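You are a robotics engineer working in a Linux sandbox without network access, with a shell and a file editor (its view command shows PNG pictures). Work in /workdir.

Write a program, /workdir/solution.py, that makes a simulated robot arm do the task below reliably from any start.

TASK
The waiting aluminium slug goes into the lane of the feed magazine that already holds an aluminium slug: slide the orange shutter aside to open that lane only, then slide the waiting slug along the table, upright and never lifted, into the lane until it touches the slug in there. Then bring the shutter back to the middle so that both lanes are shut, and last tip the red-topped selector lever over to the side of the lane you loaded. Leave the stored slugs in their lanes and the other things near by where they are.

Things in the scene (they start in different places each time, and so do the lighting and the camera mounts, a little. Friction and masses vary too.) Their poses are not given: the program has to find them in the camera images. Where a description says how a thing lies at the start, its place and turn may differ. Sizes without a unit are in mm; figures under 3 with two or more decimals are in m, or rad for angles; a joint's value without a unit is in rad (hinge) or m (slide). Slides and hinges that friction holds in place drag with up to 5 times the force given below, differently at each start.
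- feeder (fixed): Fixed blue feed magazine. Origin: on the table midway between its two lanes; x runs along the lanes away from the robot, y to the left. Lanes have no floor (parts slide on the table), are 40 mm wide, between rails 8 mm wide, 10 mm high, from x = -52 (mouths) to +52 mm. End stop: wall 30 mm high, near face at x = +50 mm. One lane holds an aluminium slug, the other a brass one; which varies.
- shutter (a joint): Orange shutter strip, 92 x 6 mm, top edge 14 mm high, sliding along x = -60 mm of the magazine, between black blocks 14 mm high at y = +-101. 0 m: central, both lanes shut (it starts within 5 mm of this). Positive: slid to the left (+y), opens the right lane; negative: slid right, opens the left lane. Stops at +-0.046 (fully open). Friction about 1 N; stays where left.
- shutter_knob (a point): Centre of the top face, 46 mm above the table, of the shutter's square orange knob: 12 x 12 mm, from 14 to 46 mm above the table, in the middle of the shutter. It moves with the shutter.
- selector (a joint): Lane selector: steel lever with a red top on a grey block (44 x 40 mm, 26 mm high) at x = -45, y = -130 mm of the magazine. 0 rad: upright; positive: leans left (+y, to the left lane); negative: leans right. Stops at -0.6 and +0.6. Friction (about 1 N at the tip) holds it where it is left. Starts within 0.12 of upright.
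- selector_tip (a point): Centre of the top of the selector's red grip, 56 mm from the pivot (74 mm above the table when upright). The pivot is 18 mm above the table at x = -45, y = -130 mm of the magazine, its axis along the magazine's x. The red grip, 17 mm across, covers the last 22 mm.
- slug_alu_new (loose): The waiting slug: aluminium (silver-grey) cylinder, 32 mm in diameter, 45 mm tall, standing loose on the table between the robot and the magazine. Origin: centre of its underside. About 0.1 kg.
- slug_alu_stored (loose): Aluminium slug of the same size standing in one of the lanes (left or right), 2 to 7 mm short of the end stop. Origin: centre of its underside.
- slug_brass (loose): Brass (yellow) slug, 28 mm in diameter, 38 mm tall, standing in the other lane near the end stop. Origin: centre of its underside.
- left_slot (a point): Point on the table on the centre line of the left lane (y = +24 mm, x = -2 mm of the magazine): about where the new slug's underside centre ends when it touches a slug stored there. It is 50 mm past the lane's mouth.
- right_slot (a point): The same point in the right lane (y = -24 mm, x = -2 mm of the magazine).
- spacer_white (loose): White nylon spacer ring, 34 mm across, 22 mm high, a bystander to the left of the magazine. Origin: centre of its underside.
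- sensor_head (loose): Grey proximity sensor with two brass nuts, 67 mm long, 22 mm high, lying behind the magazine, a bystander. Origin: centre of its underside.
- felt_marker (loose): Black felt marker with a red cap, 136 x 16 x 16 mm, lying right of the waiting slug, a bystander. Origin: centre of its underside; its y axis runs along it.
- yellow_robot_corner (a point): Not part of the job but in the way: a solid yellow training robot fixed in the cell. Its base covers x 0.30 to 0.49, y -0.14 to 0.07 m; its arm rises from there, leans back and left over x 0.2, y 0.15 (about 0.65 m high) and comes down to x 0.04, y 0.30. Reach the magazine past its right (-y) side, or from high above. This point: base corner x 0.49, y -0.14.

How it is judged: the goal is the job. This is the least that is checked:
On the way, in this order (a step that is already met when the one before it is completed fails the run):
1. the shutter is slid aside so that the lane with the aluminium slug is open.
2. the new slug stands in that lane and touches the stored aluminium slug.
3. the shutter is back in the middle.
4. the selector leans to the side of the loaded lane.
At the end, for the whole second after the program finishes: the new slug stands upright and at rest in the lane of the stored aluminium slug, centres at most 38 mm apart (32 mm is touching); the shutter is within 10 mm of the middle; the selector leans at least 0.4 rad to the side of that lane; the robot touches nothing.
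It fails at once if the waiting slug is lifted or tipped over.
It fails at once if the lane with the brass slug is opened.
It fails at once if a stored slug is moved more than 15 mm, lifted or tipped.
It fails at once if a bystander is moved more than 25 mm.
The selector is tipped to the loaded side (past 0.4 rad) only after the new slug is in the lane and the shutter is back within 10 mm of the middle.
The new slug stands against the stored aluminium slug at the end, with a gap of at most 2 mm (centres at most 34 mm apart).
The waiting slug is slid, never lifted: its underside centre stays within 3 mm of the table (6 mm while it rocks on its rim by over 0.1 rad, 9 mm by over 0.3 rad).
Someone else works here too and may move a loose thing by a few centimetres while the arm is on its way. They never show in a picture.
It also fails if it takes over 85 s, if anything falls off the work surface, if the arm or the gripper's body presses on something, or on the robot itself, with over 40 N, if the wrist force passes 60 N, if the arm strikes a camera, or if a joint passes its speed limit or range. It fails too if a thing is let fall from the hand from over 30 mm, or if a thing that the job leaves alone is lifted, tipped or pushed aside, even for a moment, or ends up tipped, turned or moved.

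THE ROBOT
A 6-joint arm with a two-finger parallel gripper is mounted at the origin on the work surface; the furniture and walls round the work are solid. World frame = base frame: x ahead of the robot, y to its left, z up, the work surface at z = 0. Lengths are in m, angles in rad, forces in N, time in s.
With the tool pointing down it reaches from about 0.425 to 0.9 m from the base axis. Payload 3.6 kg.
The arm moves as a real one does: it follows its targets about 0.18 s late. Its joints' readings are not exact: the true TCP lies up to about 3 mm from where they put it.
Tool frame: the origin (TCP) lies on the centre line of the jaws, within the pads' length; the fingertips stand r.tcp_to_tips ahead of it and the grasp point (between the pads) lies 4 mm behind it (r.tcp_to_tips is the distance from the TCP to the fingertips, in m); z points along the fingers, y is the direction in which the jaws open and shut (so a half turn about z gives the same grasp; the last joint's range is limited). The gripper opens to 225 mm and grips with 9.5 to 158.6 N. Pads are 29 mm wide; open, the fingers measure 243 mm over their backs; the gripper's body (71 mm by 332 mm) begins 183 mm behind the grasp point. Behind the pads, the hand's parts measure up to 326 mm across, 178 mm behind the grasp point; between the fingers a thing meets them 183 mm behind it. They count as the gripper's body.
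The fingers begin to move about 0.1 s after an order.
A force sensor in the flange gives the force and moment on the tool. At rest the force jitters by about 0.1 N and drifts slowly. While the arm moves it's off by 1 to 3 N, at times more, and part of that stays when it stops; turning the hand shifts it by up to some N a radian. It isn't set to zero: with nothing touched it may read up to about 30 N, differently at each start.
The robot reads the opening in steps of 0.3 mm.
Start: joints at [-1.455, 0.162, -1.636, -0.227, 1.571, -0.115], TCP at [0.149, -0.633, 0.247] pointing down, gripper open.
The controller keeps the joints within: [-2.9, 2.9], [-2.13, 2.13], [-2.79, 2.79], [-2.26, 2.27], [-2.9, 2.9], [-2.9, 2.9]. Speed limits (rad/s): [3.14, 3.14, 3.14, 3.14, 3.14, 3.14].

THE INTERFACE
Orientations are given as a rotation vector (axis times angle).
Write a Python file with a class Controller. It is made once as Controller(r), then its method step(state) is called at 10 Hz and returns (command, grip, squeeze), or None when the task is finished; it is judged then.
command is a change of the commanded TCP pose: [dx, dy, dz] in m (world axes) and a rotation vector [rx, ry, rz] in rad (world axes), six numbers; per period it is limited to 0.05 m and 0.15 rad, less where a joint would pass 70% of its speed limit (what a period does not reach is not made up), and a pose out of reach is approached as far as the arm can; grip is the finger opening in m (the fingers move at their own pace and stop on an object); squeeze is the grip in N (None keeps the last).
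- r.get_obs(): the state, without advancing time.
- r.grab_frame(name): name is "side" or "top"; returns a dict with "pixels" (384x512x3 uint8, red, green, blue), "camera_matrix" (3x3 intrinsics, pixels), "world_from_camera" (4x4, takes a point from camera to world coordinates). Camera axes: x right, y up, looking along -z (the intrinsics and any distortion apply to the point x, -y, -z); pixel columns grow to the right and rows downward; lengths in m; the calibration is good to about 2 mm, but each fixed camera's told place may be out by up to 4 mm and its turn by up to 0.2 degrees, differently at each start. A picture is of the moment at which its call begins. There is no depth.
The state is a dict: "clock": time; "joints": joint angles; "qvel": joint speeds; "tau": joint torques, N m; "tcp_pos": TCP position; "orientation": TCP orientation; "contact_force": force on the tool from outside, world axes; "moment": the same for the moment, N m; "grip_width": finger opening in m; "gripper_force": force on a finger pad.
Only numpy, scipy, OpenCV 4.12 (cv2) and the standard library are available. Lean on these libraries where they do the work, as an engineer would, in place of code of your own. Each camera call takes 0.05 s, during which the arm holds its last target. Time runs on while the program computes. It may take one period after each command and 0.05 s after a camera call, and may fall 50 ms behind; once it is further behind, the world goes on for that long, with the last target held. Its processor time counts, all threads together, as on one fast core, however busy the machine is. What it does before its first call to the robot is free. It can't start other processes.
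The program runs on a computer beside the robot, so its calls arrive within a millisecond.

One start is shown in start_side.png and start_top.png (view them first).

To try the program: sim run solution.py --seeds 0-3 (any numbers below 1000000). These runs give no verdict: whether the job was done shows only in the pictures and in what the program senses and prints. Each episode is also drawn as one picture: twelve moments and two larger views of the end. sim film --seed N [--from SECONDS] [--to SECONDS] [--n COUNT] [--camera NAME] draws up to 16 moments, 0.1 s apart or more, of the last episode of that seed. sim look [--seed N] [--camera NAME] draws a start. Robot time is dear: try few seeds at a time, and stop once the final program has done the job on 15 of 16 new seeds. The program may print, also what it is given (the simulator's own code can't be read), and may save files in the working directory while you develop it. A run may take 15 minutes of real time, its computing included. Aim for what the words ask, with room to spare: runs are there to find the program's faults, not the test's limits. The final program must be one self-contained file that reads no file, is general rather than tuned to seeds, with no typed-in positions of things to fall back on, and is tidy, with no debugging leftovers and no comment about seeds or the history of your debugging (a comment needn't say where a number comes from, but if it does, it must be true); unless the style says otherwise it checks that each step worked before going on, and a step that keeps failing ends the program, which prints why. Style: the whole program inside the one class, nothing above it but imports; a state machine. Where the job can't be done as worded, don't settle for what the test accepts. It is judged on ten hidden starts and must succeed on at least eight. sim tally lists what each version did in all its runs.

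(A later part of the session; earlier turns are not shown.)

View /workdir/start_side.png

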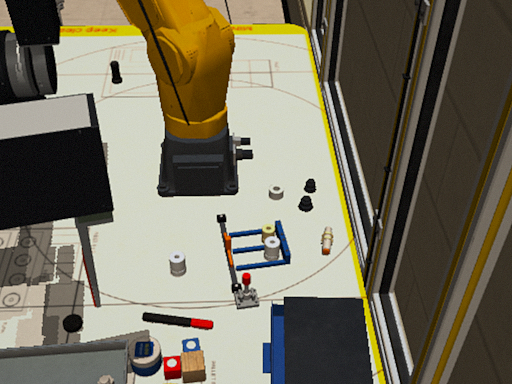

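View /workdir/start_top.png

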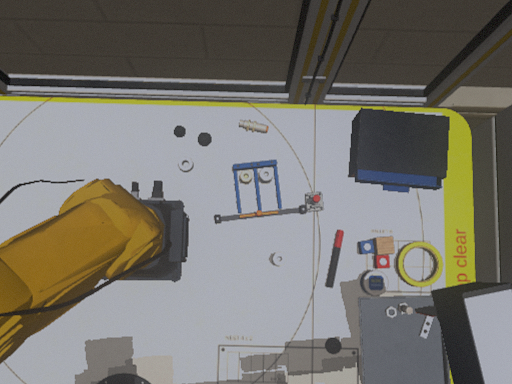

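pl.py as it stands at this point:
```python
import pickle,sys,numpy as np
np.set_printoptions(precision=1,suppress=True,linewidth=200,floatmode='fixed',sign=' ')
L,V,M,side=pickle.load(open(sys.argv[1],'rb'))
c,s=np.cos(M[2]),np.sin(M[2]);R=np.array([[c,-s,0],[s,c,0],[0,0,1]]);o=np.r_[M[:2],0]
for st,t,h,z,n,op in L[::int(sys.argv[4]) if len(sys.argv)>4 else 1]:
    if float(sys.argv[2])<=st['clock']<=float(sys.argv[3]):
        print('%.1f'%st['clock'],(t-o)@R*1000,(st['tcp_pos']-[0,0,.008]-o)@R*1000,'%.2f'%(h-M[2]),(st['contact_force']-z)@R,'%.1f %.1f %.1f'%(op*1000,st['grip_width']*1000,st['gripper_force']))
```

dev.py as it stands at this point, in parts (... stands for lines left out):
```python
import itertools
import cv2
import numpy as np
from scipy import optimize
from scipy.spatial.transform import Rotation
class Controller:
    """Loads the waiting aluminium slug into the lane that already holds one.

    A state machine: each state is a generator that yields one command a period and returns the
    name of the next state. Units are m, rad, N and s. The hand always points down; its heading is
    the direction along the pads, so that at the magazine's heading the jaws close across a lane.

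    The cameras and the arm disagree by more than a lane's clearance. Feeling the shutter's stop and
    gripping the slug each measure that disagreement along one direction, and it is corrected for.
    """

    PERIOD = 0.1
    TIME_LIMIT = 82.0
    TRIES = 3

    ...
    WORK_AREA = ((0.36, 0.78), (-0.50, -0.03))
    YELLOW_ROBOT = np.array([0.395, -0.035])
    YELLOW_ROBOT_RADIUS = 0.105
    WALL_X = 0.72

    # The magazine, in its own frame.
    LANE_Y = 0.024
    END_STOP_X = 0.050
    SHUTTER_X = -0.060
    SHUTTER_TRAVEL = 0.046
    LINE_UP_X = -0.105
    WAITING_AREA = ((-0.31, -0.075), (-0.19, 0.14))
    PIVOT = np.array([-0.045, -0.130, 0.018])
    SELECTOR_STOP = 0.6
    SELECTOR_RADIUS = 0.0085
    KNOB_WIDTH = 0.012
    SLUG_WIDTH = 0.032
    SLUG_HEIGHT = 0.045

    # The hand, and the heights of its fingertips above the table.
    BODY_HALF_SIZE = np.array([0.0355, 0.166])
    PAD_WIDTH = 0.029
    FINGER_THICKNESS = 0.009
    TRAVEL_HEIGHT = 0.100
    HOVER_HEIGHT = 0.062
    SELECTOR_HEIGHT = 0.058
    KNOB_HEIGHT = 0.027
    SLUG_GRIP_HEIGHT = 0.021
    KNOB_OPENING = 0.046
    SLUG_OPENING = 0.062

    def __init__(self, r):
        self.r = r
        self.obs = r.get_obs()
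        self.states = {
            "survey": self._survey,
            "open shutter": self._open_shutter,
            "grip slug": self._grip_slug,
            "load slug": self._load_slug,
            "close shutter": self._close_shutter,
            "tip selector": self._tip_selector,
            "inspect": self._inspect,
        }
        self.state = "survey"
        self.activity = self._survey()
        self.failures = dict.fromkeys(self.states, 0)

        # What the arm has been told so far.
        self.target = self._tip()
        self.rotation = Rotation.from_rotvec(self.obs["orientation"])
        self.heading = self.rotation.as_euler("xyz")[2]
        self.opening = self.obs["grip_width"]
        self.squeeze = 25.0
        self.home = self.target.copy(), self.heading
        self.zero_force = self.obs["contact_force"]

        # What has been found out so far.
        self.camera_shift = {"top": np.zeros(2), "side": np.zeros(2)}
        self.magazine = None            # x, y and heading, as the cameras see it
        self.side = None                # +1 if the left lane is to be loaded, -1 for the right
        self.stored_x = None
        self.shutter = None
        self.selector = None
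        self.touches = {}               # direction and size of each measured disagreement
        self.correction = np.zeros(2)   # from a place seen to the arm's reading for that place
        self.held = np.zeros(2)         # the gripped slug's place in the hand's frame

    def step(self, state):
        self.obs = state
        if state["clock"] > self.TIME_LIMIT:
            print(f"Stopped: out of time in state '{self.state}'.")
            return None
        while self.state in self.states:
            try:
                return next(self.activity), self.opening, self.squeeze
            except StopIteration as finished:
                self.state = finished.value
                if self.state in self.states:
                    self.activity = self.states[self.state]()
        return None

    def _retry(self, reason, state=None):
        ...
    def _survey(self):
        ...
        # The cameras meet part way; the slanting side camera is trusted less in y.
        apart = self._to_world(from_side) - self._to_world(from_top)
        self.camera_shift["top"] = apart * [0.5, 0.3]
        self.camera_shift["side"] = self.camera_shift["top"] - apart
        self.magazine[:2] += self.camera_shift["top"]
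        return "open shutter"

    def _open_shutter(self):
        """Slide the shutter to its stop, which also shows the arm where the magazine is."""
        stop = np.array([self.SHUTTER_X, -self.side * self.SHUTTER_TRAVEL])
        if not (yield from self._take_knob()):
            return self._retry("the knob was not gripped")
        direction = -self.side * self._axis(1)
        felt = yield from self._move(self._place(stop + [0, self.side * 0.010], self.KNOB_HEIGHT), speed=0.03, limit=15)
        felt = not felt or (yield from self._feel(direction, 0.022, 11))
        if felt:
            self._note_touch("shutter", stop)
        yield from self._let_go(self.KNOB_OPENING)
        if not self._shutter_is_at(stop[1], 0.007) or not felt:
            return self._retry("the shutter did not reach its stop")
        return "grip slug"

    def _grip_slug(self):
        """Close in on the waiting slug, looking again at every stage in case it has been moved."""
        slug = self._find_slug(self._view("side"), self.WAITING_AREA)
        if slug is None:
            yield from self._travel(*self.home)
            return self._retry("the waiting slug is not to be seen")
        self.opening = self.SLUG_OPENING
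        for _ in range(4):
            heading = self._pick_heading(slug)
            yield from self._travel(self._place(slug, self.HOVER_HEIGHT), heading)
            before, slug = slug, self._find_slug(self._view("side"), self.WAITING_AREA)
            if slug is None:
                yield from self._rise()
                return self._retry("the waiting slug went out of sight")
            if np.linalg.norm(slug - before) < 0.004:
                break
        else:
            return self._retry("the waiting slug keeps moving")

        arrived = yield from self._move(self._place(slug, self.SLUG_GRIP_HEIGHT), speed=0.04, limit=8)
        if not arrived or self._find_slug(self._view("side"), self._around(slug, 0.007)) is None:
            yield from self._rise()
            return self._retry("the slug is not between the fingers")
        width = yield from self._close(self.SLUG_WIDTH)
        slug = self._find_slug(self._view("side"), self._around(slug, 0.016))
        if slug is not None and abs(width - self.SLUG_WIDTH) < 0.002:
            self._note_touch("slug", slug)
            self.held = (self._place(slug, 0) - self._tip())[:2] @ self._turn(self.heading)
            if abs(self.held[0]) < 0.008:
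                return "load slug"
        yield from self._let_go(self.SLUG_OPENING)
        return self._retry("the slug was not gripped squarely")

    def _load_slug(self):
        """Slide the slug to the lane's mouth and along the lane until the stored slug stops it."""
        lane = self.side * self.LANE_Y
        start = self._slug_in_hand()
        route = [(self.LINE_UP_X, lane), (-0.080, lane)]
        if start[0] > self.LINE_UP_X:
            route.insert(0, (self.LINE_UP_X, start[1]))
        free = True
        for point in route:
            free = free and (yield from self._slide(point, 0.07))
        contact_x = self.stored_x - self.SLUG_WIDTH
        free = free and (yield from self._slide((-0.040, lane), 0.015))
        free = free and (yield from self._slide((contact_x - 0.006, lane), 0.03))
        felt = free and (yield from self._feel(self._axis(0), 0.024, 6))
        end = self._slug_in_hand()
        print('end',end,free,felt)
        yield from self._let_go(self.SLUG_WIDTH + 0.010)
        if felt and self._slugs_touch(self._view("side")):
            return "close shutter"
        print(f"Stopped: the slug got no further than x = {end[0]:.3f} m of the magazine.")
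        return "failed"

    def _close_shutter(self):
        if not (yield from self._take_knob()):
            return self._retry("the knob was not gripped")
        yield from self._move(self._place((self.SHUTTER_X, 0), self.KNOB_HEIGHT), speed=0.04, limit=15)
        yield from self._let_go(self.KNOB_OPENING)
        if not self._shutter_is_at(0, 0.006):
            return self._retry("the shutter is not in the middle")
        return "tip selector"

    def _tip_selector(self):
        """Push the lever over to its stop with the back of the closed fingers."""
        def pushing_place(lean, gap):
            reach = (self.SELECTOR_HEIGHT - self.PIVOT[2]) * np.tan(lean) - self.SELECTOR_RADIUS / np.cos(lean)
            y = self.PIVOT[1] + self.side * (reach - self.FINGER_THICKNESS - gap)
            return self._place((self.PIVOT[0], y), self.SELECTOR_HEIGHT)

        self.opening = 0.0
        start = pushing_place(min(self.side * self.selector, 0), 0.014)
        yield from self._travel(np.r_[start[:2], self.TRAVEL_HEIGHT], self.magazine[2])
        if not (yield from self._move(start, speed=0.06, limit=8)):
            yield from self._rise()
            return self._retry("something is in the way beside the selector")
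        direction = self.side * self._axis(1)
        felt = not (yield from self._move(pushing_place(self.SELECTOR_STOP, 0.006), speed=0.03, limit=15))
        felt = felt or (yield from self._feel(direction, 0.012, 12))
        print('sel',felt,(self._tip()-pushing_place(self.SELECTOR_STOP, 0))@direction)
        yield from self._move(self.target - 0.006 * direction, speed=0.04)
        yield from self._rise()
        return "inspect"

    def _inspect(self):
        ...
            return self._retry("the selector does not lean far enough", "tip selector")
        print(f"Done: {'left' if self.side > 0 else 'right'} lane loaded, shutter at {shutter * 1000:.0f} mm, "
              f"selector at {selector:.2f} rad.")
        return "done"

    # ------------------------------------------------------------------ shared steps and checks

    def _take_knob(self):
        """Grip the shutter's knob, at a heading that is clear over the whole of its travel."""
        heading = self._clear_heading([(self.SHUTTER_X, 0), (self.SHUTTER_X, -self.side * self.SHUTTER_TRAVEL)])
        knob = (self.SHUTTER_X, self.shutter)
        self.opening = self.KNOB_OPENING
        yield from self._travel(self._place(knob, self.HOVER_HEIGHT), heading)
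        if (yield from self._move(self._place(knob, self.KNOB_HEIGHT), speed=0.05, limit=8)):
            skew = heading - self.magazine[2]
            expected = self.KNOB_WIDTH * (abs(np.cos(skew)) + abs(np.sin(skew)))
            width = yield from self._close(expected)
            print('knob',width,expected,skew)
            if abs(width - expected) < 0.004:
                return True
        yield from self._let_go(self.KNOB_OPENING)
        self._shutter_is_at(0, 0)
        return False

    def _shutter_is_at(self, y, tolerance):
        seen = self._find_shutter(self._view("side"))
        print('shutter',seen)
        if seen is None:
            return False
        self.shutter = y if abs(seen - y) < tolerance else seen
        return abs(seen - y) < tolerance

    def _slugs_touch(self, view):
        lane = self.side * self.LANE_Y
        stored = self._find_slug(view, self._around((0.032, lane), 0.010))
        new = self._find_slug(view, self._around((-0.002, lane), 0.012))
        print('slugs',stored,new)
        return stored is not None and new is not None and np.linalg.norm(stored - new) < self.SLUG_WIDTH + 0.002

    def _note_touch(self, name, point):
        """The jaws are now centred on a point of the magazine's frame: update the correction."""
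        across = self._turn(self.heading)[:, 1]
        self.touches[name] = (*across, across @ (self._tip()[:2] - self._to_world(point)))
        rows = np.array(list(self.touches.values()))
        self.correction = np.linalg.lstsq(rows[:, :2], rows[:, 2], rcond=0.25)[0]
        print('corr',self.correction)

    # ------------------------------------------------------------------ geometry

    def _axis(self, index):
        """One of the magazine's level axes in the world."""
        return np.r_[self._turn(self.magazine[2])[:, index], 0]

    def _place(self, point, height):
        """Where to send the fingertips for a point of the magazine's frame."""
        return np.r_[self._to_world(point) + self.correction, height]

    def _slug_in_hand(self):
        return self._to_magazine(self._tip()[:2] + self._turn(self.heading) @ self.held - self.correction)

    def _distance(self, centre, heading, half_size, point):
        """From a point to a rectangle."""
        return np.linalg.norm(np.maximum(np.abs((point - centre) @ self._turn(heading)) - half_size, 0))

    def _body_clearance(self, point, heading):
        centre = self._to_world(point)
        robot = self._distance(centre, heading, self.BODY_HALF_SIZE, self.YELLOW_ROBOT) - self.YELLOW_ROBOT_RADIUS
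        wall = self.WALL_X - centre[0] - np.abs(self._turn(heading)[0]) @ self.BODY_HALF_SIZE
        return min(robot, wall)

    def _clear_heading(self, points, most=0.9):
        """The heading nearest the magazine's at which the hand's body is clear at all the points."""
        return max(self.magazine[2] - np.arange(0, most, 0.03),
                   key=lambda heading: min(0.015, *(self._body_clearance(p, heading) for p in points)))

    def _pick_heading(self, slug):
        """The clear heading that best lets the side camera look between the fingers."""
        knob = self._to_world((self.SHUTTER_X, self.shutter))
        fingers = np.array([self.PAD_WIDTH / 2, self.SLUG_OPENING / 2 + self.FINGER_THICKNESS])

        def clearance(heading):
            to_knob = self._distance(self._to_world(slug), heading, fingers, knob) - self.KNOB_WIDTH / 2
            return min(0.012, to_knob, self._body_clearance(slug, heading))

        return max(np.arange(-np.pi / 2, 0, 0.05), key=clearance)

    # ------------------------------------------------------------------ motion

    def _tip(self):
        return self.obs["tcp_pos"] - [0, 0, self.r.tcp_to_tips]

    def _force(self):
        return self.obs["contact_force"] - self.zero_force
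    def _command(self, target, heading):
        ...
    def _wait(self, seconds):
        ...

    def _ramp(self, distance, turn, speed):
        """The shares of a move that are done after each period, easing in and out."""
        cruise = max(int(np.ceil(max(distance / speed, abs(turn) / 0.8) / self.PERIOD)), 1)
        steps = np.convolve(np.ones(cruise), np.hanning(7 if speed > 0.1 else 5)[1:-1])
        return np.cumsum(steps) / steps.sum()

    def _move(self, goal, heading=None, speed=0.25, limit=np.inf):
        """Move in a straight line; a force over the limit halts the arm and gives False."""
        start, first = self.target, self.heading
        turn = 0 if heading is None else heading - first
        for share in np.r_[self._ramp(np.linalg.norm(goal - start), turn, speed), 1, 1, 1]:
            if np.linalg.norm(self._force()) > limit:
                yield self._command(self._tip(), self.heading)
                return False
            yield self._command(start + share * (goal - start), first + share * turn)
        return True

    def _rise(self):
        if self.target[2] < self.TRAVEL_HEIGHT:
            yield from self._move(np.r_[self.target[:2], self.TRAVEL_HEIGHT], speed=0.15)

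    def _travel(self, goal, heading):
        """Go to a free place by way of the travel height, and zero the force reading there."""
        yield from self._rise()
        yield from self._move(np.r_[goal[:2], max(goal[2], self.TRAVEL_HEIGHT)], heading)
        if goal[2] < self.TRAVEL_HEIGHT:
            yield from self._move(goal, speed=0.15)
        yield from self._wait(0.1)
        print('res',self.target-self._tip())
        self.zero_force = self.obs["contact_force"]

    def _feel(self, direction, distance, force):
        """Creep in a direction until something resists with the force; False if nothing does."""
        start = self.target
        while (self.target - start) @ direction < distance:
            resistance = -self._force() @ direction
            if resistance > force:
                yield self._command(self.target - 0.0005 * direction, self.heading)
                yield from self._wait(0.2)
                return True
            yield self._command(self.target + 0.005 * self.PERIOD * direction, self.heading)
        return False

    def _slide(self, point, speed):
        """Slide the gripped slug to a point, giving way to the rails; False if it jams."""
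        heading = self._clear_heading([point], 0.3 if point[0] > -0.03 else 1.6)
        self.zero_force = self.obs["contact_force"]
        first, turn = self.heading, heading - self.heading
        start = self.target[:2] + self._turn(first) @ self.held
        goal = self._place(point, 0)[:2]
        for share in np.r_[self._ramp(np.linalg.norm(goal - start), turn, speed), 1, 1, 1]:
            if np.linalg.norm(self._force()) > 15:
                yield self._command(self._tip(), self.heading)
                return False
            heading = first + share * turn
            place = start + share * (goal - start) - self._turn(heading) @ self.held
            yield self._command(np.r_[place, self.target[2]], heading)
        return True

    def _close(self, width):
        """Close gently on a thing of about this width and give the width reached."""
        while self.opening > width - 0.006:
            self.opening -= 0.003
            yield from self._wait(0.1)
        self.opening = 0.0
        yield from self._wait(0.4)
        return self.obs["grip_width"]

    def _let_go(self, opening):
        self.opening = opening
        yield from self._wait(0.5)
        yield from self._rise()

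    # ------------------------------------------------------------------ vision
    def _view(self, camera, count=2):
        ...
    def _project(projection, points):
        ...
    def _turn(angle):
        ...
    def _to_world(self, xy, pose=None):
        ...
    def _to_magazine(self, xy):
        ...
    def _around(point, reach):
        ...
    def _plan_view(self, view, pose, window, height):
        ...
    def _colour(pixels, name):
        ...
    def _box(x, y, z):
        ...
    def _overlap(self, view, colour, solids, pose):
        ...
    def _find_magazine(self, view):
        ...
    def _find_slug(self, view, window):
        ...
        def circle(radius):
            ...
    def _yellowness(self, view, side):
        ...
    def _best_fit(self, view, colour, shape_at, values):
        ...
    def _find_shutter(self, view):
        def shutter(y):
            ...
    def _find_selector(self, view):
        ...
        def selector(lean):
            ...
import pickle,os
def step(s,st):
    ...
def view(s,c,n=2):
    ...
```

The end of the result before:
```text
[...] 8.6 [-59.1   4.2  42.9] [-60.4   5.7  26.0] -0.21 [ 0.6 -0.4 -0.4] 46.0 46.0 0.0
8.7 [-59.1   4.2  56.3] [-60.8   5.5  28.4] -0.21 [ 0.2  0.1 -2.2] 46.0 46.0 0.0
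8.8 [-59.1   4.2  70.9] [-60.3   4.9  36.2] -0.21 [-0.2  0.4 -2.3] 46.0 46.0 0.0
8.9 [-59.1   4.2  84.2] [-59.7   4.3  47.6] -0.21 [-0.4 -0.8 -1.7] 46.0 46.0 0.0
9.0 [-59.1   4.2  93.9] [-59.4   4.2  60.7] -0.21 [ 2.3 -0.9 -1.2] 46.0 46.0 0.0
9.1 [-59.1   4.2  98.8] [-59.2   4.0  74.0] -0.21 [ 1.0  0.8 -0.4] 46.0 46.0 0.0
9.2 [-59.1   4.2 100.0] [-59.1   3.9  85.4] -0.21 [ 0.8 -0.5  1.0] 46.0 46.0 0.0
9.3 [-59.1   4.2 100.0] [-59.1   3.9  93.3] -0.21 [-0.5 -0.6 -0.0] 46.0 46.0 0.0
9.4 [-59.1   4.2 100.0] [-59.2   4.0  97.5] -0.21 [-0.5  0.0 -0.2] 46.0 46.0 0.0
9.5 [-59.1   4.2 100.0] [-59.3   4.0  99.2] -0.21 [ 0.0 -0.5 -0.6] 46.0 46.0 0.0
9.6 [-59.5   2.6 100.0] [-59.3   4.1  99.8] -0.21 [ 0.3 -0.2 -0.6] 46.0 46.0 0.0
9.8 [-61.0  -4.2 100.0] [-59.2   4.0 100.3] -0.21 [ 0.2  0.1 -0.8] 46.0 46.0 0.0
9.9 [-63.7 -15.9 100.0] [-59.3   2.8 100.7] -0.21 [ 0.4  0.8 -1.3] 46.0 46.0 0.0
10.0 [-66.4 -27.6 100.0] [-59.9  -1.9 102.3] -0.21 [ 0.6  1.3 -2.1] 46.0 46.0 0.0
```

```bash
cd /workdir; python3 - <<'E'
h=open('head.txt').read()
def rep(a,b):
    global h
    assert h.count(a)==1,a
    h=h.replace(a,b)
def between(a,b,new):
    global h
    i=h.index(a);j=h.index(b,i); h=h[:i]+new+h[j:]
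rep("        self.squeeze = 25.0\n","")
rep("self.opening, self.squeeze","self.opening, self.SQUEEZE")
rep("    SLUG_GRIP_HEIGHT = 0.021\n","    SLUG_GRIP_HEIGHT = 0.026\n    LOWEST_HEIGHT = 0.019\n")
rep("    SLUG_OPENING = 0.062\n","    SLUG_OPENING = 0.062\n    KNOB_PLAY = 0.002\n    SQUEEZE = 9.5\n    PINCH = 3.0\n")
between('        felt = yield from self._move(self._place(stop','        return "grip slug"','''        near = self._place(stop + [0, self.side * 0.008], self.KNOB_HEIGHT)
        yield from self._move(near, speed=0.03, limit=15)
        felt = yield from self._feel(direction, 0.020, 10)
        across = self._turn(self.heading)[:, 1]
        knob = self._tip()[:2] + self.side * across * (self.obs["grip_width"] - self.gripped_width) / 2
        yield from self._let_go(self.KNOB_OPENING)
        if not self._shutter_is_at(stop[1], 0.007) or not felt:
            return self._retry("the shutter did not reach its stop")
        self._note_touch("shutter", stop, knob)
''')
rep('self._note_touch("slug", slug)','self._note_touch("slug", slug, self._tip()[:2])')
rep('def _note_touch(self, name, point):','def _note_touch(self, name, point, felt):')
rep('"""The jaws are now centred on a point of the magazine\'s frame: update the correction."""','"""Update the correction from where the pads felt a point of the magazine\'s frame to be."""')
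rep('(self._tip()[:2] - self._to_world(point))','(felt - self._to_world(point))')
rep('''        yield from self._move(self._place((self.SHUTTER_X, 0), self.KNOB_HEIGHT), speed=0.04, limit=15)
''','''        middle = self._place((self.SHUTTER_X, np.copysign(self.KNOB_PLAY / 2, -self.shutter)), self.KNOB_HEIGHT)
        yield from self._move(middle, speed=0.04, limit=15)
''')
rep('''            if abs(width - expected) < 0.004:
                return True
''','''            if abs(width - expected) < 0.004:
                self.gripped_width, self.opening = width, width + self.KNOB_PLAY
                yield from self._wait(0.2)
                return True
''')
rep('''        start = self._slug_in_hand()
''','''        self.opening = self.obs["grip_width"]
        for _ in range(15):
            self._pinch()
            yield from self._wait(0.1)
        start = self._slug_in_hand()
''')
rep('''            yield self._command(np.r_[place, self.target[2]], heading)
        return True
''','''            self._pinch()
            yield self._command(np.r_[place, max(self.target[2] - 0.00006, self.LOWEST_HEIGHT)], heading)
        return True

    def _pinch(self):
        self.opening += 1.2e-5 * (self.obs["gripper_force"] - self.PINCH)
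''')
rep("0.024, 6))","0.018, 4))")
open('head.txt','w').write(h)
E
cat head.txt vis.txt dev.txt > dev.py; sim run dev.py --seeds 3 --film
```

```text
seed 3: ran (27.95 s, 0.05 s of it while the program computed)
  peaks (forces smoothed over 0.04 s; joint_speed as a share of its limit): {'wrist_N': 17.65, 'joint_speed': 0.21}; upsets: ['slug_alu_new was moved 25 mm at 1.7 s']
  printed:
    0.0 survey
    0.1 open shutter
    res [-0.00011068  0.00051805 -0.0007998 ]
    knob 0.013573 0.014237889774842973 -0.21
    shutter 0.04600000000000009
    corr [0.00045933 0.00248508]
    14.1 grip slug
    res [-0.00019901  0.00030766 -0.00084751]
    Trying again after state 'grip slug': the waiting slug went out of sight.
    res [ 0.00010918  0.00012567 -0.00102987]
    Trying again after state 'grip slug': the waiting slug is not to be seen.
    res [-9.44712054e-05  3.74313880e-04 -6.99564780e-04]
    Stopped in state 'grip slug': the waiting slug went out of sight.
    26.6 failed
    log_5798.pkl [ 0.57981637 -0.27694322  0.02722865]
seed 3 drawn, picture: /workdir/pics/film_16_3.png
1 run
```

```bash
cd /workdir; python3 pl.py log_5798.pkl 7 13.3; cat > sv.py <<'E'
import pickle,sys,numpy as np,cv2
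L,V,M,side=pickle.load(open(sys.argv[1],'rb'))
ims=[]
for t,c,(p,P) in V[2:]:
    im=cv2.resize(p[130:350,110:360,::-1].astype('uint8') if c=='side' else p[100:320,150:400,::-1].astype('uint8'),None,fx=1.9,fy=1.9,interpolation=cv2.INTER_CUBIC); cv2.putText(im,'%.1f'%t,(5,20),0,.7,(0,0,255),2); ims.append(im)
while len(ims)%4: ims.append(ims[0]*0)
cv2.imwrite('V.png',np.vstack([np.hstack(ims[i:i+4]) for i in range(0,len(ims),4)]))
E
python3 sv.py log_5798.pkl
```

View /workdir/V.png

```text
7.0 [-60.0   2.0  27.0] [-59.4   2.6  27.5] -0.21 [ 0.6  4.1  0.0] 0.0 13.6 9.5
7.2 [-60.0   2.0  27.0] [-59.4   2.6  27.5] -0.21 [ 0.6  4.0 -0.2] 0.0 13.6 9.5
7.2 [-60.0   2.0  27.0] [-59.3   2.6  27.5] -0.21 [ 0.7  4.0 -0.2] 0.0 13.6 9.5
7.3 [-60.0   2.0  27.0] [-59.4   2.6  27.5] -0.21 [ 0.4  4.0 -0.3] 15.6 13.6 9.5
7.5 [-60.0   2.0  27.0] [-59.3   2.6  27.5] -0.21 [ 0.6  4.1 -0.0] 15.6 13.6 9.5
7.5 [-60.0   2.8  27.0] [-59.4   2.5  27.5] -0.21 [ 0.4  0.4 -0.4] 15.6 15.2 0.0
7.7 [-60.0   5.0  27.0] [-59.4   2.5  27.5] -0.21 [ 0.1 -0.1 -0.3] 15.6 15.5 0.0
7.8 [-60.0   8.0  27.0] [-59.5   2.9  27.3] -0.21 [ 0.4 -0.3 -0.7] 15.6 15.5 0.0
7.8 [-60.0  11.0  27.0] [-59.6   4.1  26.9] -0.21 [-2.2 -4.8  4.3] 15.6 15.5 2.1
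8.0 [-60.0  14.0  27.0] [-59.8   6.4  25.9] -0.21 [ 0.1 -4.1  4.1] 15.6 15.5 1.9
8.1 [-60.0  17.0  27.0] [-60.3   9.7  24.8] -0.21 [ 1.5 -4.5  2.2] 15.6 15.5 1.8
8.2 [-60.0  20.0  27.0] [-60.5  12.9  25.0] -0.21 [ 2.2 -4.4 -2.5] 15.6 15.5 1.7
8.2 [-60.0  23.0  27.0] [-60.8  15.6  25.5] -0.21 [ 0.8 -3.9 -4.1] 15.6 15.5 1.8
8.3 [-60.0  26.0  27.0] [-60.9  18.3  26.0] -0.21 [ 0.2 -4.3 -4.3] 15.6 15.5 2.0
8.4 [-60.0  29.0  27.0] [-60.9  21.1  26.5] -0.21 [-1.1 -4.4 -4.7] 15.6 15.5 2.1
8.6 [-60.0  32.0  27.0] [-60.8  23.9  26.8] -0.21 [-1.5 -4.4 -5.4] 15.6 15.5 2.2
8.7 [-60.0  35.0  27.0] [-60.6  26.8  27.0] -0.21 [-2.2 -3.7 -4.5] 15.6 15.5 2.2
8.8 [-60.0  37.2  27.0] [-60.6  29.7  27.1] -0.21 [-3.1 -3.8 -5.1] 15.6 15.5 2.2
8.8 [-60.0  38.0  27.0] [-60.5  32.6  27.2] -0.21 [-3.2 -4.0 -5.3] 15.6 15.5 2.3
8.9 [-60.0  38.0  27.0] [-60.4  35.1  27.3] -0.21 [-2.9 -3.8 -4.8] 15.6 15.5 2.3
9.1 [-60.0  38.0  27.0] [-60.4  36.7  27.3] -0.21 [-3.4 -3.4 -5.4] 15.6 15.5 2.3
9.2 [-60.0  38.0  27.0] [-60.4  37.4  27.3] -0.21 [-3.3 -4.1 -5.1] 15.6 15.5 2.3
9.2 [-60.0  38.5  27.0] [-60.4  37.6  27.3] -0.21 [-3.6 -4.0 -5.0] 15.6 15.5 2.3
9.3 [-60.0  39.0  27.0] [-60.4  37.7  27.3] -0.21 [-3.7 -4.1 -5.0] 15.6 15.5 2.3
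9.4 [-60.0  39.5  27.0] [-60.3  38.0  27.3] -0.21 [-3.5 -4.5 -4.9] 15.6 15.5 2.3
9.6 [-60.0  40.0  27.0] [-60.4  38.4  27.3] -0.21 [-3.5 -4.2 -4.8] 15.6 15.5 2.3
9.7 [-60.0  40.5  27.0] [-60.4  38.9  27.3] -0.21 [-3.4 -4.2 -5.2] 15.6 15.5 2.3
9.8 [-60.0  41.0  27.0] [-60.4  39.3  27.3] -0.21 [-3.0 -4.1 -4.8] 15.6 15.5 2.3
9.8 [-60.0  41.5  27.0] [-60.3  39.8  27.4] -0.21 [-3.2 -4.2 -5.0] 15.6 15.5 2.3
9.9 [-60.0  42.0  27.0] [-60.3  40.3  27.4] -0.21 [-3.2 -4.3 -4.9] 15.6 15.5 2.3
10.1 [-60.0  42.5  27.0] [-60.3  40.8  27.3] -0.21 [-3.2 -3.9 -5.2] 15.6 15.5 2.3
10.2 [-60.0  43.0  27.0] [-60.3  41.3  27.3] -0.21 [-3.2 -4.1 -5.2] 15.6 15.5 2.3
10.2 [-60.0  43.5  27.0] [-60.4  41.8  27.3] -0.21 [-3.2 -4.4 -5.3] 15.6 15.5 2.3
10.3 [-60.0  44.0  27.0] [-60.3  42.3  27.4] -0.21 [-3.4 -4.3 -5.3] 15.6 15.5 2.3
10.4 [-60.0  44.5  27.0] [-60.4  42.8  27.3] -0.21 [-3.5 -4.2 -5.4] 15.6 15.5 2.3
10.6 [-60.0  45.0  27.0] [-60.3  43.3  27.4] -0.21 [-3.4 -4.0 -5.1] 15.6 15.5 2.3
10.7 [-60.0  45.5  27.0] [-60.3  43.8  27.4] -0.21 [-3.6 -4.0 -5.6] 15.6 15.5 2.3
10.8 [-60.0  46.0  27.0] [-60.3  44.4  27.4] -0.21 [-3.0 -4.1 -5.6] 15.6 15.5 2.3
10.8 [-60.0  46.5  27.0] [-60.3  44.8  27.4] -0.21 [-2.8 -4.0 -5.4] 15.6 15.5 2.3
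10.9 [-60.0  47.0  27.0] [-60.3  45.4  27.4] -0.21 [-3.2 -3.9 -5.3] 15.6 15.5 2.2
11.1 [-60.0  47.5  27.0] [-60.3  45.8  27.3] -0.21 [-3.1 -4.0 -5.1] 15.6 15.5 2.2
11.2 [-60.0  48.0  27.0] [-60.3  46.3  27.4] -0.21 [-2.8 -4.4 -5.2] 15.6 15.5 2.2
11.2 [-60.0  48.5  27.0] [-60.3  46.8  27.4] -0.21 [-3.3 -3.9 -5.2] 15.6 15.5 2.2
11.3 [-60.0  49.0  27.0] [-60.3  47.4  27.3] -0.21 [-3.0 -4.0 -5.4] 15.6 15.5 2.2
11.4 [-60.0  49.5  27.0] [-60.3  47.8  27.4] -0.21 [-3.3 -3.9 -5.4] 15.6 15.5 2.2
11.6 [-60.0  50.0  27.0] [-60.3  48.3  27.4] -0.21 [-3.1 -4.2 -5.5] 15.6 15.5 2.2
11.7 [-60.0  50.5  27.0] [-60.3  48.8  27.4] -0.21 [-3.0 -4.2 -5.5] 15.6 15.5 2.2
11.8 [-60.0  51.0  27.0] [-60.3  49.3  27.4] -0.21 [-3.1 -4.2 -5.7] 15.6 15.5 2.2
11.8 [-60.0  51.5  27.0] [-60.4  49.6  27.4] -0.21 [-2.3 -6.8 -7.5] 15.6 15.5 3.4
11.9 [-60.0  52.0  27.0] [-60.4  49.7  27.5] -0.21 [ -0.6  -8.9 -10.2] 15.6 15.8 4.4
12.1 [-60.0  51.5  27.0] [-60.4  49.8  27.5] -0.21 [  0.7 -11.4 -12.6] 15.6 15.8 5.3
12.2 [-60.0  51.5  27.0] [-60.5  49.9  27.6] -0.21 [  1.4 -12.6 -13.6] 15.6 15.8 5.9
12.2 [-60.0  51.5  27.0] [-60.5  49.8  27.6] -0.21 [  1.1 -12.5 -12.3] 15.6 15.8 5.8
12.3 [-60.0  51.5  27.0] [-60.5  49.8  27.6] -0.21 [  1.1 -12.3 -12.3] 46.0 15.8 5.8
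12.4 [-60.0  51.5  27.0] [-60.5  49.8  27.6] -0.21 [  0.9 -12.5 -12.2] 46.0 15.8 5.8
12.6 [-60.0  51.5  27.0] [-60.2  50.3  27.8] -0.21 [-0.4 -0.3 -0.7] 46.0 24.1 0.0
12.7 [-60.0  51.5  27.0] [-59.8  50.7  28.0] -0.21 [ 0.2 -0.5 -0.8] 46.0 36.8 0.0
12.8 [-60.0  51.5  27.0] [-59.6  51.0  28.0] -0.21 [ 0.1 -0.5 -0.8] 46.0 44.9 0.0
12.8 [-60.0  51.5  28.2] [-59.5  51.1  28.1] -0.21 [ 0.0 -0.3 -0.9] 46.0 46.0 0.0
12.9 [-60.0  51.5  33.1] [-59.4  51.2  28.2] -0.21 [ 0.3 -0.0 -1.2] 46.0 46.0 0.0
13.1 [-60.0  51.5  42.8] [-59.0  51.0  29.2] -0.21 [ 0.2 -0.0 -1.9] 46.0 46.0 0.0
13.2 [-60.0  51.5  56.2] [-60.8  52.1  31.0] -0.21 [ 1.6 -0.7 -1.4] 46.0 46.0 0.0
13.2 [-60.0  51.5  70.8] [-62.7  53.4  36.1] -0.21 [-1.0 -0.1 -3.3] 46.0 46.0 0.0
```

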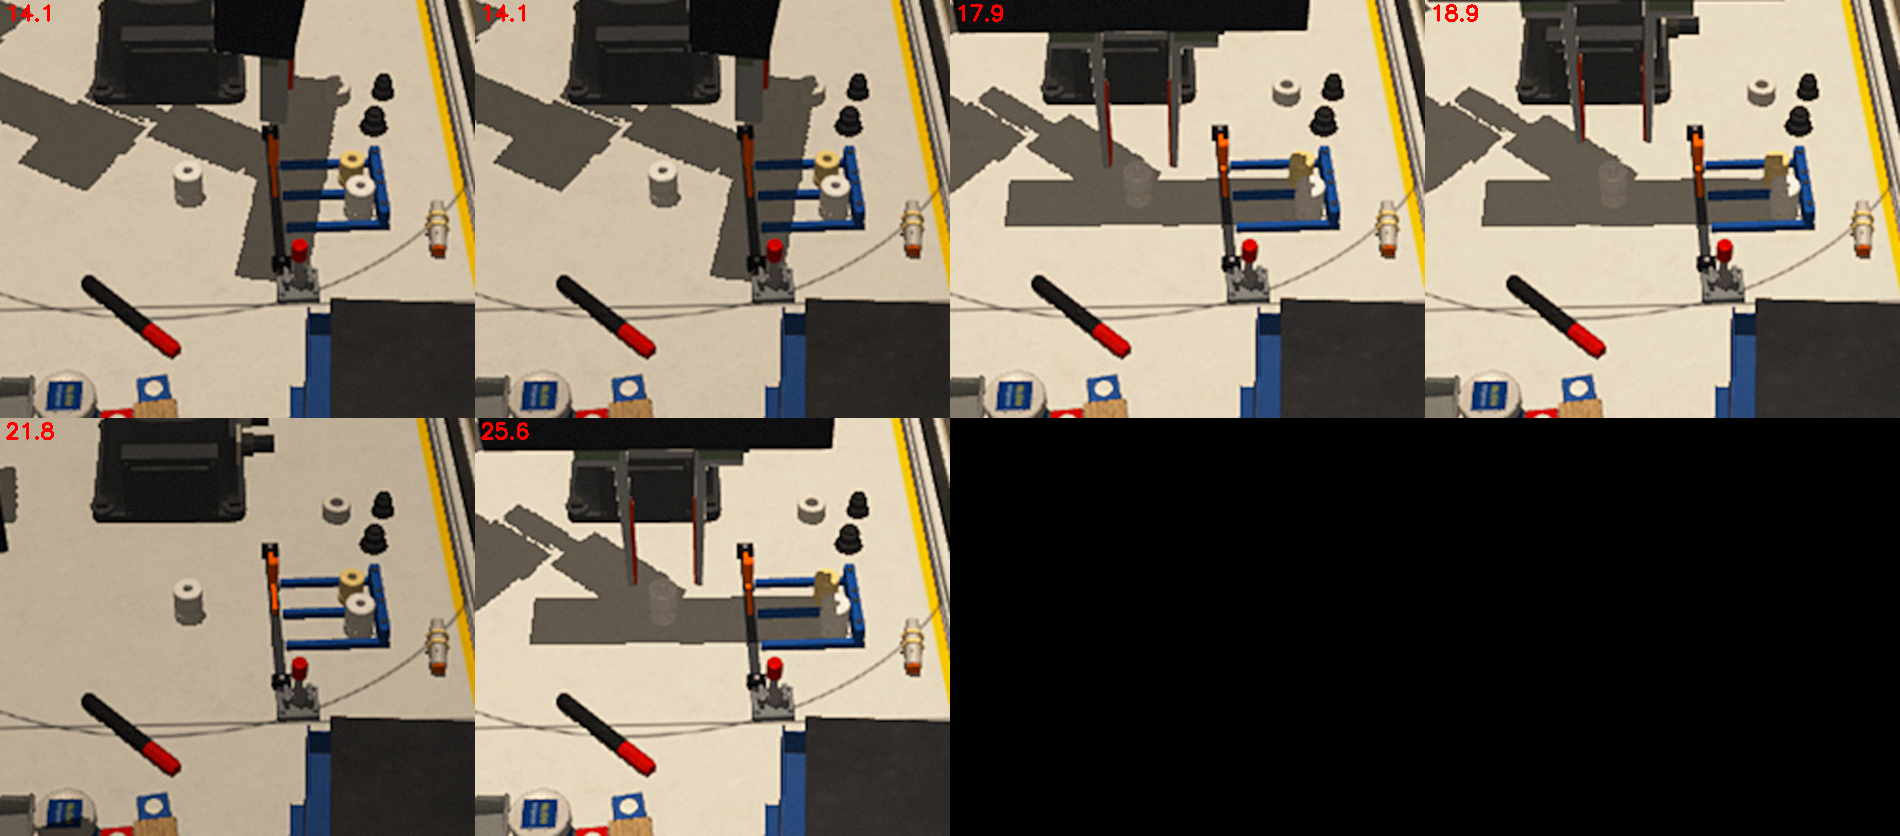

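```bash
cd /workdir; cat > exp.txt <<'E'

def _survey(s):
    s.magazine=np.array([.59,-.28,0]); s.side=1; s.opening=.032
    yield from s._travel(np.array([.45,-.30,.12]),-1.2)
    u=np.array([.83,-.555,0])
    def go(d,v,acc,fb):
        n=int(abs(d)/v*10); st=np.convolve(np.ones(n),np.hanning(acc+2)[1:-1]); a=s.target.copy(); z=.085; c=0
        for sh in np.r_[np.cumsum(st)/st.sum(),1,1,1,1]:
            p=a+sh*d*u; p[2]=z+fb*(z-s._tip()[2])
            yield s._command(p,s.heading)
    for v,acc,fb,sg in ((.04,3,0,1),(.04,15,0,1),(.01,3,0,1),(.04,15,1.0,1),(.04,15,0,-1)):
        s.state='survey'
        yield from s._move(np.r_[s.target[:2],.10],speed=.1); yield from s._move(np.r_[s.target[:2],.085],speed=.04); yield from s._wait(.3)
        d=sg*(.04 if v>.02 else .015)
        yield from go(d,v,acc,fb); yield from go(-d,v,acc,fb)
        if sg<0: yield from go(-d,v,acc,fb)
    return 'done'
Controller._survey=_survey
E
cat head.txt vis.txt dev.txt exp.txt > exp.py; sim run exp.py --seeds 3; cat > plot.py <<'E'
import pickle,sys,numpy as np,cv2
L,V,M,side=pickle.load(open(sys.argv[1],'rb'))
t=np.array([l[0]['clock'] for l in L]);P=np.array([l[0]['tcp_pos']-[0,0,.008] for l in L]);T=np.array([l[1] for l in L]);Q=np.array([l[0]['qvel'] for l in L])
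def panel(ys,lo,hi,g,t0,t1,name):
    im=np.full((250,1800,3),255,'uint8'); X=lambda t:(t-t0)/(t1-t0)*1800; Y=lambda y:250-(y-lo)/(hi-lo)*250
    for y in np.arange(lo,hi,g): cv2.line(im,(0,int(Y(y))),(1800,int(Y(y))),(220,)*3); cv2.putText(im,'%g'%round(y,3),(0,int(Y(y))),0,.4,0)
    for x in range(int(t0),int(t1)+1): cv2.line(im,(int(X(x)),0),(int(X(x)),250),(220,)*3); cv2.putText(im,str(x),(int(X(x)),248),0,.4,0)
    for y,c in zip(ys,((0,0,255),(0,150,0),(255,0,0),(0,0,0))): cv2.polylines(im,[np.c_[X(t),Y(y)].astype('int32')],False,c,1,cv2.LINE_AA)
    cv2.putText(im,name,(40,15),0,.6,0); return im
t0,t1,z0=map(float,sys.argv[2:5])
c,s=np.cos(M[2]),np.sin(M[2]);R=np.array([[c,-s,0],[s,c,0],[0,0,1]])
F=np.array([l[0]['contact_force']-l[3] for l in L])@R; G=np.array([l[0]['gripper_force'] for l in L]); PM=(P-np.r_[M[:2],0])@R*1000
cv2.imwrite('P.png',np.vstack([panel([P[:,2]*1000,T[:,2]*1000],z0-6,z0+6,1,t0,t1,'z meas(red) cmd(green)'),panel([Q[:,1],Q[:,2],Q[:,3]],-.15,.15,.05,t0,t1,'qvel 2,3,4'),panel([*F.T,G],-12,12,2,t0,t1,'Fx Fy Fz grip'),panel(PM.T[:2],-240,80,40,t0,t1,'x y')]))
E
python3 plot.py log_5900.pkl 4 45 85
```

View /workdir/P.png

```text
seed 3: ran (40.5 s)
  peaks (forces smoothed over 0.04 s; joint_speed as a share of its limit): {'wrist_N': 2.44, 'joint_speed': 0.14}
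  printed:
    0.0 survey
    res [-9.08056913e-05  4.21738101e-04 -9.20268446e-04]
    39.2 done
    log_5900.pkl [ 0.59 -0.28  0.  ]
seed 3 drawn, picture: /workdir/pics/film_17_3.png
1 run
```

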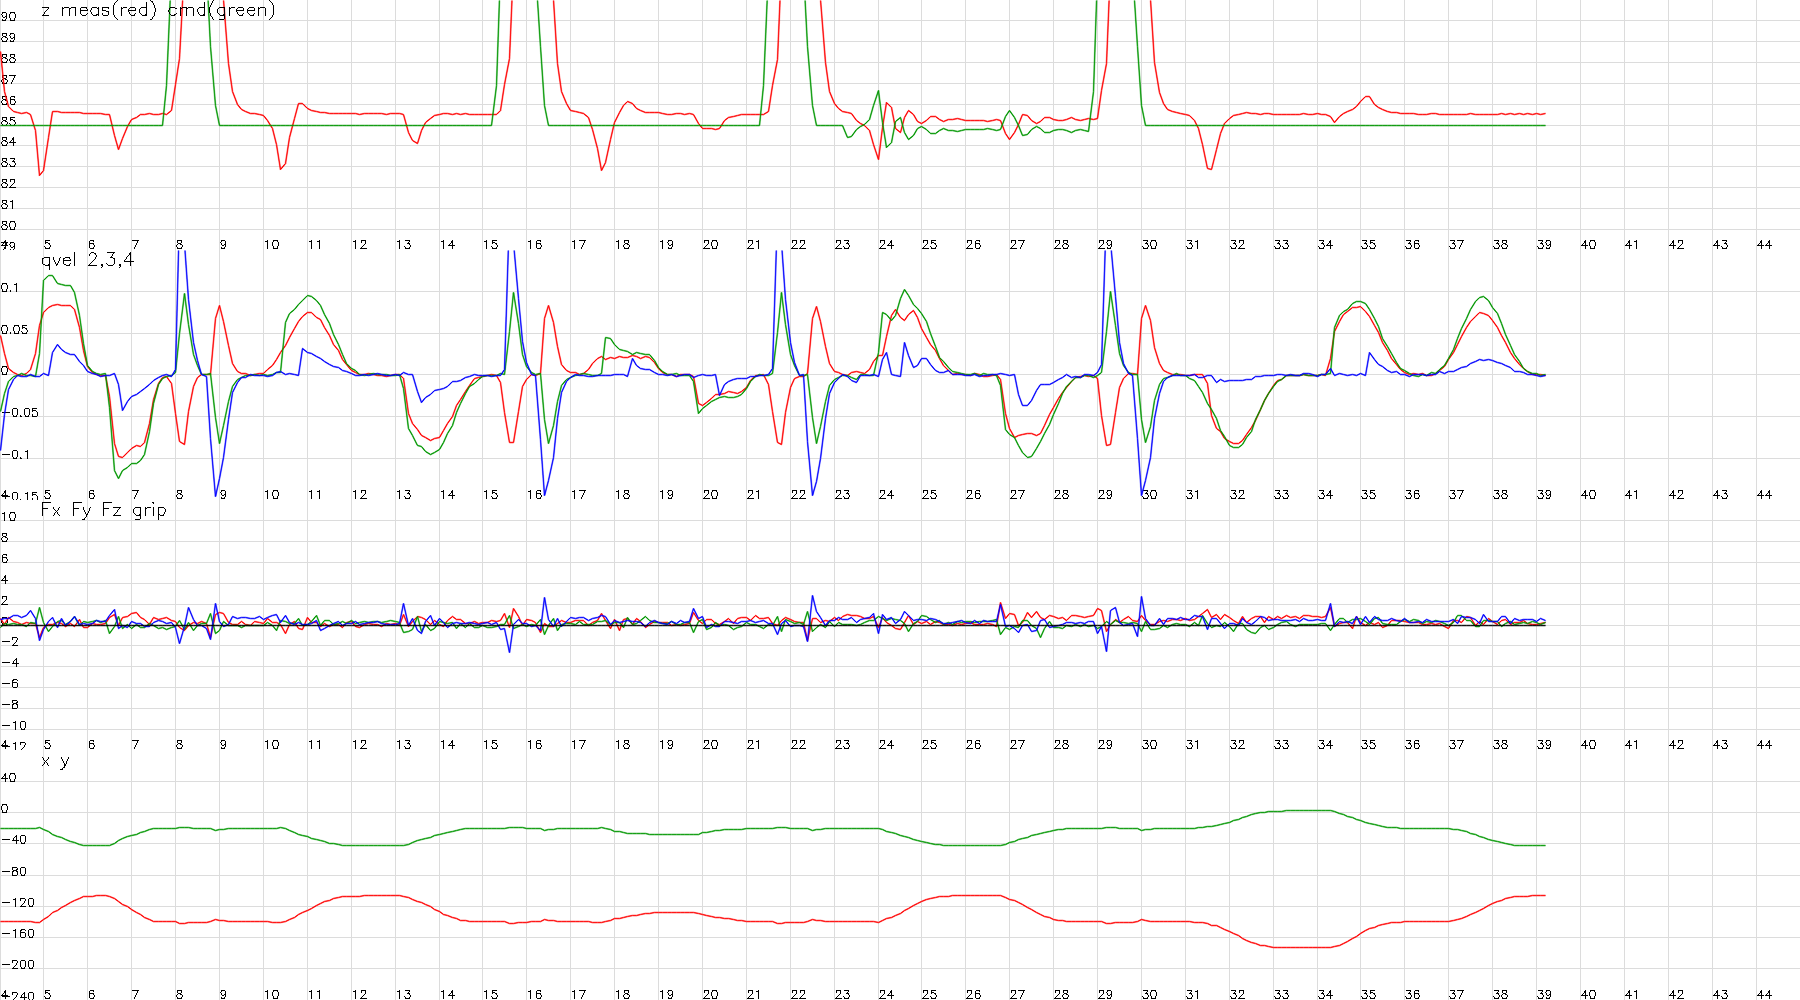

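```bash
cd /workdir; python3 - <<'E'
h=open('head.txt').read()
def rep(a,b):
    global h
    assert h.count(a)==1,a
    h=h.replace(a,b)
def between(a,b,new):
    global h
    i=h.index(a);j=h.index(b,i) if b else len(h); h=h[:i]+new+h[j:]
rep('''Feeling the shutter's stop and
    gripping the slug each measure that disagreement along one direction, and it is corrected for.''','''Feeling the shutter's knob at
    its stop, from two directions, measures that disagreement, and later moves are corrected for it.''')
rep("HOVER_HEIGHT = 0.062","HOVER_HEIGHT = 0.052")
rep("SLUG_GRIP_HEIGHT = 0.026\n    LOWEST_HEIGHT = 0.019","SLUG_GRIP_HEIGHT = 0.023\n    LOWEST_HEIGHT = 0.019")
rep("SLUG_OPENING = 0.062","SLUG_OPENING = 0.068")
rep("    END_STOP_X = 0.050\n","    END_STOP_X = 0.050\n    MOUTH_X = -0.075\n")
rep("        self.touches = {}               # direction and size of each measured disagreement\n","")
rep("        self.held = np.zeros(2)         # the gripped slug's place in the hand's frame\n","")
between("    def _open_shutter","    def _close_shutter",'''    def _open_shutter(self):
        """Slide the shutter to its stop, which also shows the arm where the magazine is."""
        stop = np.array([self.SHUTTER_X, -self.side * self.SHUTTER_TRAVEL])
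        if not (yield from self._take_knob()):
            return self._retry("the knob was not gripped")
        near = self._place(stop + [0, self.side * 0.008], self.KNOB_HEIGHT)
        yield from self._move(near, speed=0.04, limit=18)
        felt = yield from self._feel(-self.side * self._axis(1), 0.022, 10)
        touches = [self._knob_offset(stop)]
        if felt:
            self.opening = 0.030
            yield from self._wait(0.2)
            yield from self._move(self.target, self.heading - 0.6)
            self.zero_force = self.obs["contact_force"]
            felt = yield from self._feel(-self.side * np.r_[self._turn(self.heading)[:, 1], 0], 0.016, 8)
            touches.append(self._knob_offset(stop))
        yield from self._let_go(self.KNOB_OPENING)
        if not self._shutter_is_at(stop[1], 0.007) or not felt:
            return self._retry("the shutter did not reach its stop")
        directions, offsets = zip(*touches)
        correction = np.linalg.solve(directions, offsets)
        print('corr',correction,offsets)
        if np.linalg.norm(correction) > 0.016:
            return self._retry("the knob was felt too far from where it was seen")
        self.correction = correction
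        return "grip slug"

    def _grip_slug(self):
        """Take a fresh look, as the slug may have been moved, and close the fingers on it."""
        slug = self._find_new_slug()
        if slug is None:
            yield from self._travel(*self.home)
            slug = self._find_new_slug()
        if slug is None:
            return self._retry("the waiting slug is not to be seen")
        print('slug',slug)
        # Shoulder and elbow stick when they change direction, and the hand dips by millimetres.
        # A short level run-up, inwards or outwards as the slide will start, gets that over first.
        here = self._place(slug, self.SLUG_GRIP_HEIGHT)
        outwards = np.r_[here[:2], 0] / np.linalg.norm(here[:2])
        first_leg = self._place(self._route(slug)[0][0], 0) - here
        start = here - np.copysign(0.010, first_leg @ outwards) * outwards
        self.opening = self.SLUG_OPENING
        heading = self._pick_heading(self._to_magazine(start[:2] - self.correction))
        if not (yield from self._come_down(start, heading)):
            yield from self._rise()
            return self._retry("the fingers met something on the way down")
        yield from self._move(here, speed=0.03, limit=8)
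        width = yield from self._close(self.SLUG_WIDTH)
        print('width',width,heading-self.magazine[2])
        if abs(width - self.SLUG_WIDTH) > 0.0015:
            yield from self._let_go(self.SLUG_OPENING)
            return self._retry("the slug was not gripped squarely")
        self.opening = width
        for _ in range(8):
            self._pinch()
            yield from self._wait(0.1)
        return "load slug"

    def _load_slug(self):
        """Slide the slug to the lane's mouth and along the lane until the stored slug stops it."""
        free = True
        for point, speed in self._route(self._hand_place()):
            free = free and (yield from self._slide(point, speed))
        felt = False
        if free:
            self.opening = 0.0
            yield from self._wait(0.3)
            self.zero_force = self.obs["contact_force"]
            felt = yield from self._feel(self._axis(0), 0.022, 6)
        # The stored slug gives way until it meets the end stop.
        past = self._hand_place()[0] - (self.END_STOP_X - 1.5 * self.SLUG_WIDTH)
        held = abs(self.obs["grip_width"] - self.SLUG_WIDTH) < 0.0015
        print('end',self._hand_place(),free,felt,self.correction)
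        yield from self._let_go(self.SLUG_WIDTH + 0.012)
        if not (felt and held and -0.005 < past < 0.009):
            return self._retry("the slug did not come up against the stored one", "grip slug")
        return "close shutter"

''')
between("    def _take_knob","    def _shutter_is_at",'''    def _take_knob(self):
        """Grip the shutter's knob, then leave it some play so that the hand cannot bind on it."""
        heading = self._clear_heading([(self.SHUTTER_X, 0), (self.SHUTTER_X, -self.side * self.SHUTTER_TRAVEL)], 0.9)
        self.opening = self.KNOB_OPENING
        if (yield from self._come_down(self._place((self.SHUTTER_X, self.shutter), self.KNOB_HEIGHT), heading)):
            width = yield from self._close(self._knob_width())
            print('knob',width,self._knob_width(),heading-self.magazine[2])
            if abs(width - self._knob_width()) < 0.004:
                self.opening = width + self.KNOB_PLAY
                yield from self._wait(0.2)
                return True
        yield from self._let_go(self.KNOB_OPENING)
        self._shutter_is_at(self.shutter, 0)
        return False

    def _knob_width(self):
        """The square knob's width as the jaws meet it at the present heading."""
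        return self.KNOB_WIDTH * np.abs(self._turn(self.heading - self.magazine[2])[0]).sum()

    def _knob_offset(self, seen):
        """With a pad pressing the knob to its stop: the jaws' direction and, along it, felt less seen."""
        across = self._turn(self.heading)[:, 1]
        play = self.obs["grip_width"] - self._knob_width()
        return across, across @ (self._tip()[:2] - self._to_world(seen)) + self.side * play / 2

    def _find_new_slug(self):
        """Look in front of the magazine, then in the open lane. The hand's shadow can hide the slug."""
        view = self._view("side")
        lane = self.side * self.LANE_Y
        slug = self._find_slug(view, self.WAITING_AREA)
        if slug is None:
            slug = self._find_slug(view, ((self.MOUTH_X, 0.008), (lane - 0.010, lane + 0.010)))
        return slug

''')
between("    def _note_touch","    # ------------------------------------------------------------------ geometry","")
between("    def _slug_in_hand","    def _distance",'''    def _hand_place(self):
        return self._to_magazine(self._tip()[:2] - self.correction)

    def _route(self, start):
        """Points and speeds for the slug, from a place to just short of the stored slug."""
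        lane = self.side * self.LANE_Y
        along_lane = [((self.MOUTH_X, lane), 0.04), ((-0.045, lane), 0.02),
                      ((self.stored_x - self.SLUG_WIDTH - 0.003, lane), 0.03)]
        if start[0] > self.LINE_UP_X and abs(start[1] - lane) < 0.006:
            return [leg for leg in along_lane[:-1] if leg[0][0] > start[0] + 0.005] + along_lane[-1:]
        back_away = [((self.LINE_UP_X, start[1]), 0.04)] if start[0] > self.LINE_UP_X + 0.005 else []
        return back_away + [((self.LINE_UP_X, lane), 0.06)] + along_lane

''')
rep("def _clear_heading(self, points, most=0.9):","def _clear_heading(self, points, most):")
between("    def _pick_heading","    # ------------------------------------------------------------------ motion",'''    def _pick_heading(self, point):
        """The heading nearest the magazine's at which the open fingers also clear the knob."""
        knob = self._to_world((self.SHUTTER_X, self.shutter))
        fingers = np.array([self.PAD_WIDTH / 2, self.SLUG_OPENING / 2 + self.FINGER_THICKNESS])

        def clearance(heading):
            to_knob = self._distance(self._to_world(point), heading, fingers, knob)
            return min(0.015, to_knob, self._body_clearance(point, heading))

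        return max(self.magazine[2] - np.arange(0, self._most_skew(point), 0.03), key=clearance)

    @staticmethod
    def _most_skew(point):
        """How far the hand may turn from the magazine's heading without a finger leading the slug."""
        return 0.3 if point[0] > -0.03 else 2.0

''')
rep("abs(turn) / 0.8","abs(turn) / (1.1 if speed > 0.1 else 0.7)")
rep("speed=0.25, limit","speed=0.35, limit")
between("    def _travel","    def _feel",'''    def _travel(self, goal, heading):
        """Go at the travel height, or higher, to above a place."""
        yield from self._rise()
        yield from self._move(np.r_[goal[:2], max(goal[2], self.TRAVEL_HEIGHT)], heading)

    def _come_down(self, goal, heading):
        """Go to a place from above, slowly past the tops of slugs and knob; False if something is met."""
        yield from self._travel(goal, heading)
        yield from self._move(np.r_[goal[:2], self.HOVER_HEIGHT], speed=0.15)
        self.zero_force = self.obs["contact_force"]
        while self.target[2] > self.SLUG_HEIGHT - 0.007:
            if np.linalg.norm(self._force()) > 6:
                return False
            yield self._command(self.target - [0, 0, 0.001], heading)
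        return (yield from self._move(goal, speed=0.03, limit=8))

''')
rep("self._travel(np.r_[start[:2], self.TRAVEL_HEIGHT], self.magazine[2])\n","self._travel(start, self.magazine[2])\n        self.zero_force = self.obs[\"contact_force\"]\n")
between("    def _slide","    def _close(",'''    def _slide(self, point, speed):
        """Slide the pinched slug to a point, giving way to the lane's rails; False if it jams."""
        self.zero_force = self.obs["contact_force"]
        first, start = self.heading, self.target[:2] - self.correction
        turn = self._clear_heading([point], self._most_skew(point)) - first
        way = self._to_world(point) - start
        across = self._axis(1)[:2]
        for share in np.r_[self._ramp(np.linalg.norm(way), turn, speed), 1, 1]:
            if np.linalg.norm(self._force()) > 22 or self.obs["grip_width"] < self.SLUG_WIDTH - 0.0015:
                yield self._command(self._tip(), self.heading)
                return False
            if point[0] > self.MOUTH_X:
                push = self._force()[:2] @ across
                self.correction = self.correction + across * np.clip(1e-4 * (push - np.clip(push, -3, 3)), -6e-4, 6e-4)
            place = start + share * way + self.correction
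            # The hand sinks a little as the arm's reach changes, so that the slug stays on the table.
            sink = 0.02 * abs(np.linalg.norm(place) - np.linalg.norm(self.target[:2]))
            self._pinch()
            yield self._command(np.r_[place, max(self.target[2] - sink, self.LOWEST_HEIGHT)], first + share * turn)
        return True

    def _pinch(self):
        """Trim the opening towards a grip so light that the slug slips before it is pressed hard."""
        self.opening += 2e-5 * (self.obs["gripper_force"] - self.PINCH)

''')
rep('''            self.opening -= 0.003
''','''            self.opening -= 0.004
''')
rep('''        self.opening = 0.0
        yield from self._wait(0.4)''','''        self.opening = 0.0
        yield from self._wait(0.3)''')
open('head.txt','w').write(h)
E
cat head.txt vis.txt dev.txt > dev.py; sim run dev.py --seeds 3
```

```text
seed 3: ran (57.15 s)
  peaks (forces smoothed over 0.04 s; joint_speed as a share of its limit): {'wrist_N': 20.32, 'joint_speed': 0.3}; upsets: ['slug_alu_new was moved 25 mm at 1.4 s']
  printed:
    0.0 survey
    0.1 open shutter
    knob 0.013573 0.014237889774842973 -0.21
    shutter 0.04600000000000009
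    corr [-0.00315384  0.00363033] (np.float64(0.002996635980877923), np.float64(0.0003495292707250911))
    slug [-0.15775  0.00575]
    16.7 grip slug
    width 0.031855 -0.69
    24.6 load slug
    end [ 0.00728731 -0.02514289] True True [-0.00315384  0.00363033]
    36.0 close shutter
    knob 0.013573 0.014237889774842973 -0.21
    shutter 4.85722573273506e-17
    45.3 tip selector
    sel True 0.003808830779498601
    53.6 inspect
    slugs [ 0.03325 -0.026  ] [ 0.      -0.02475]
    Done: right lane loaded, shutter at 0 mm, selector at -0.62 rad.
    55.7 done
    log_5798.pkl [ 0.57981637 -0.27694322  0.02722865]
seed 3 drawn, picture: /workdir/pics/film_18_3.png
1 run
```

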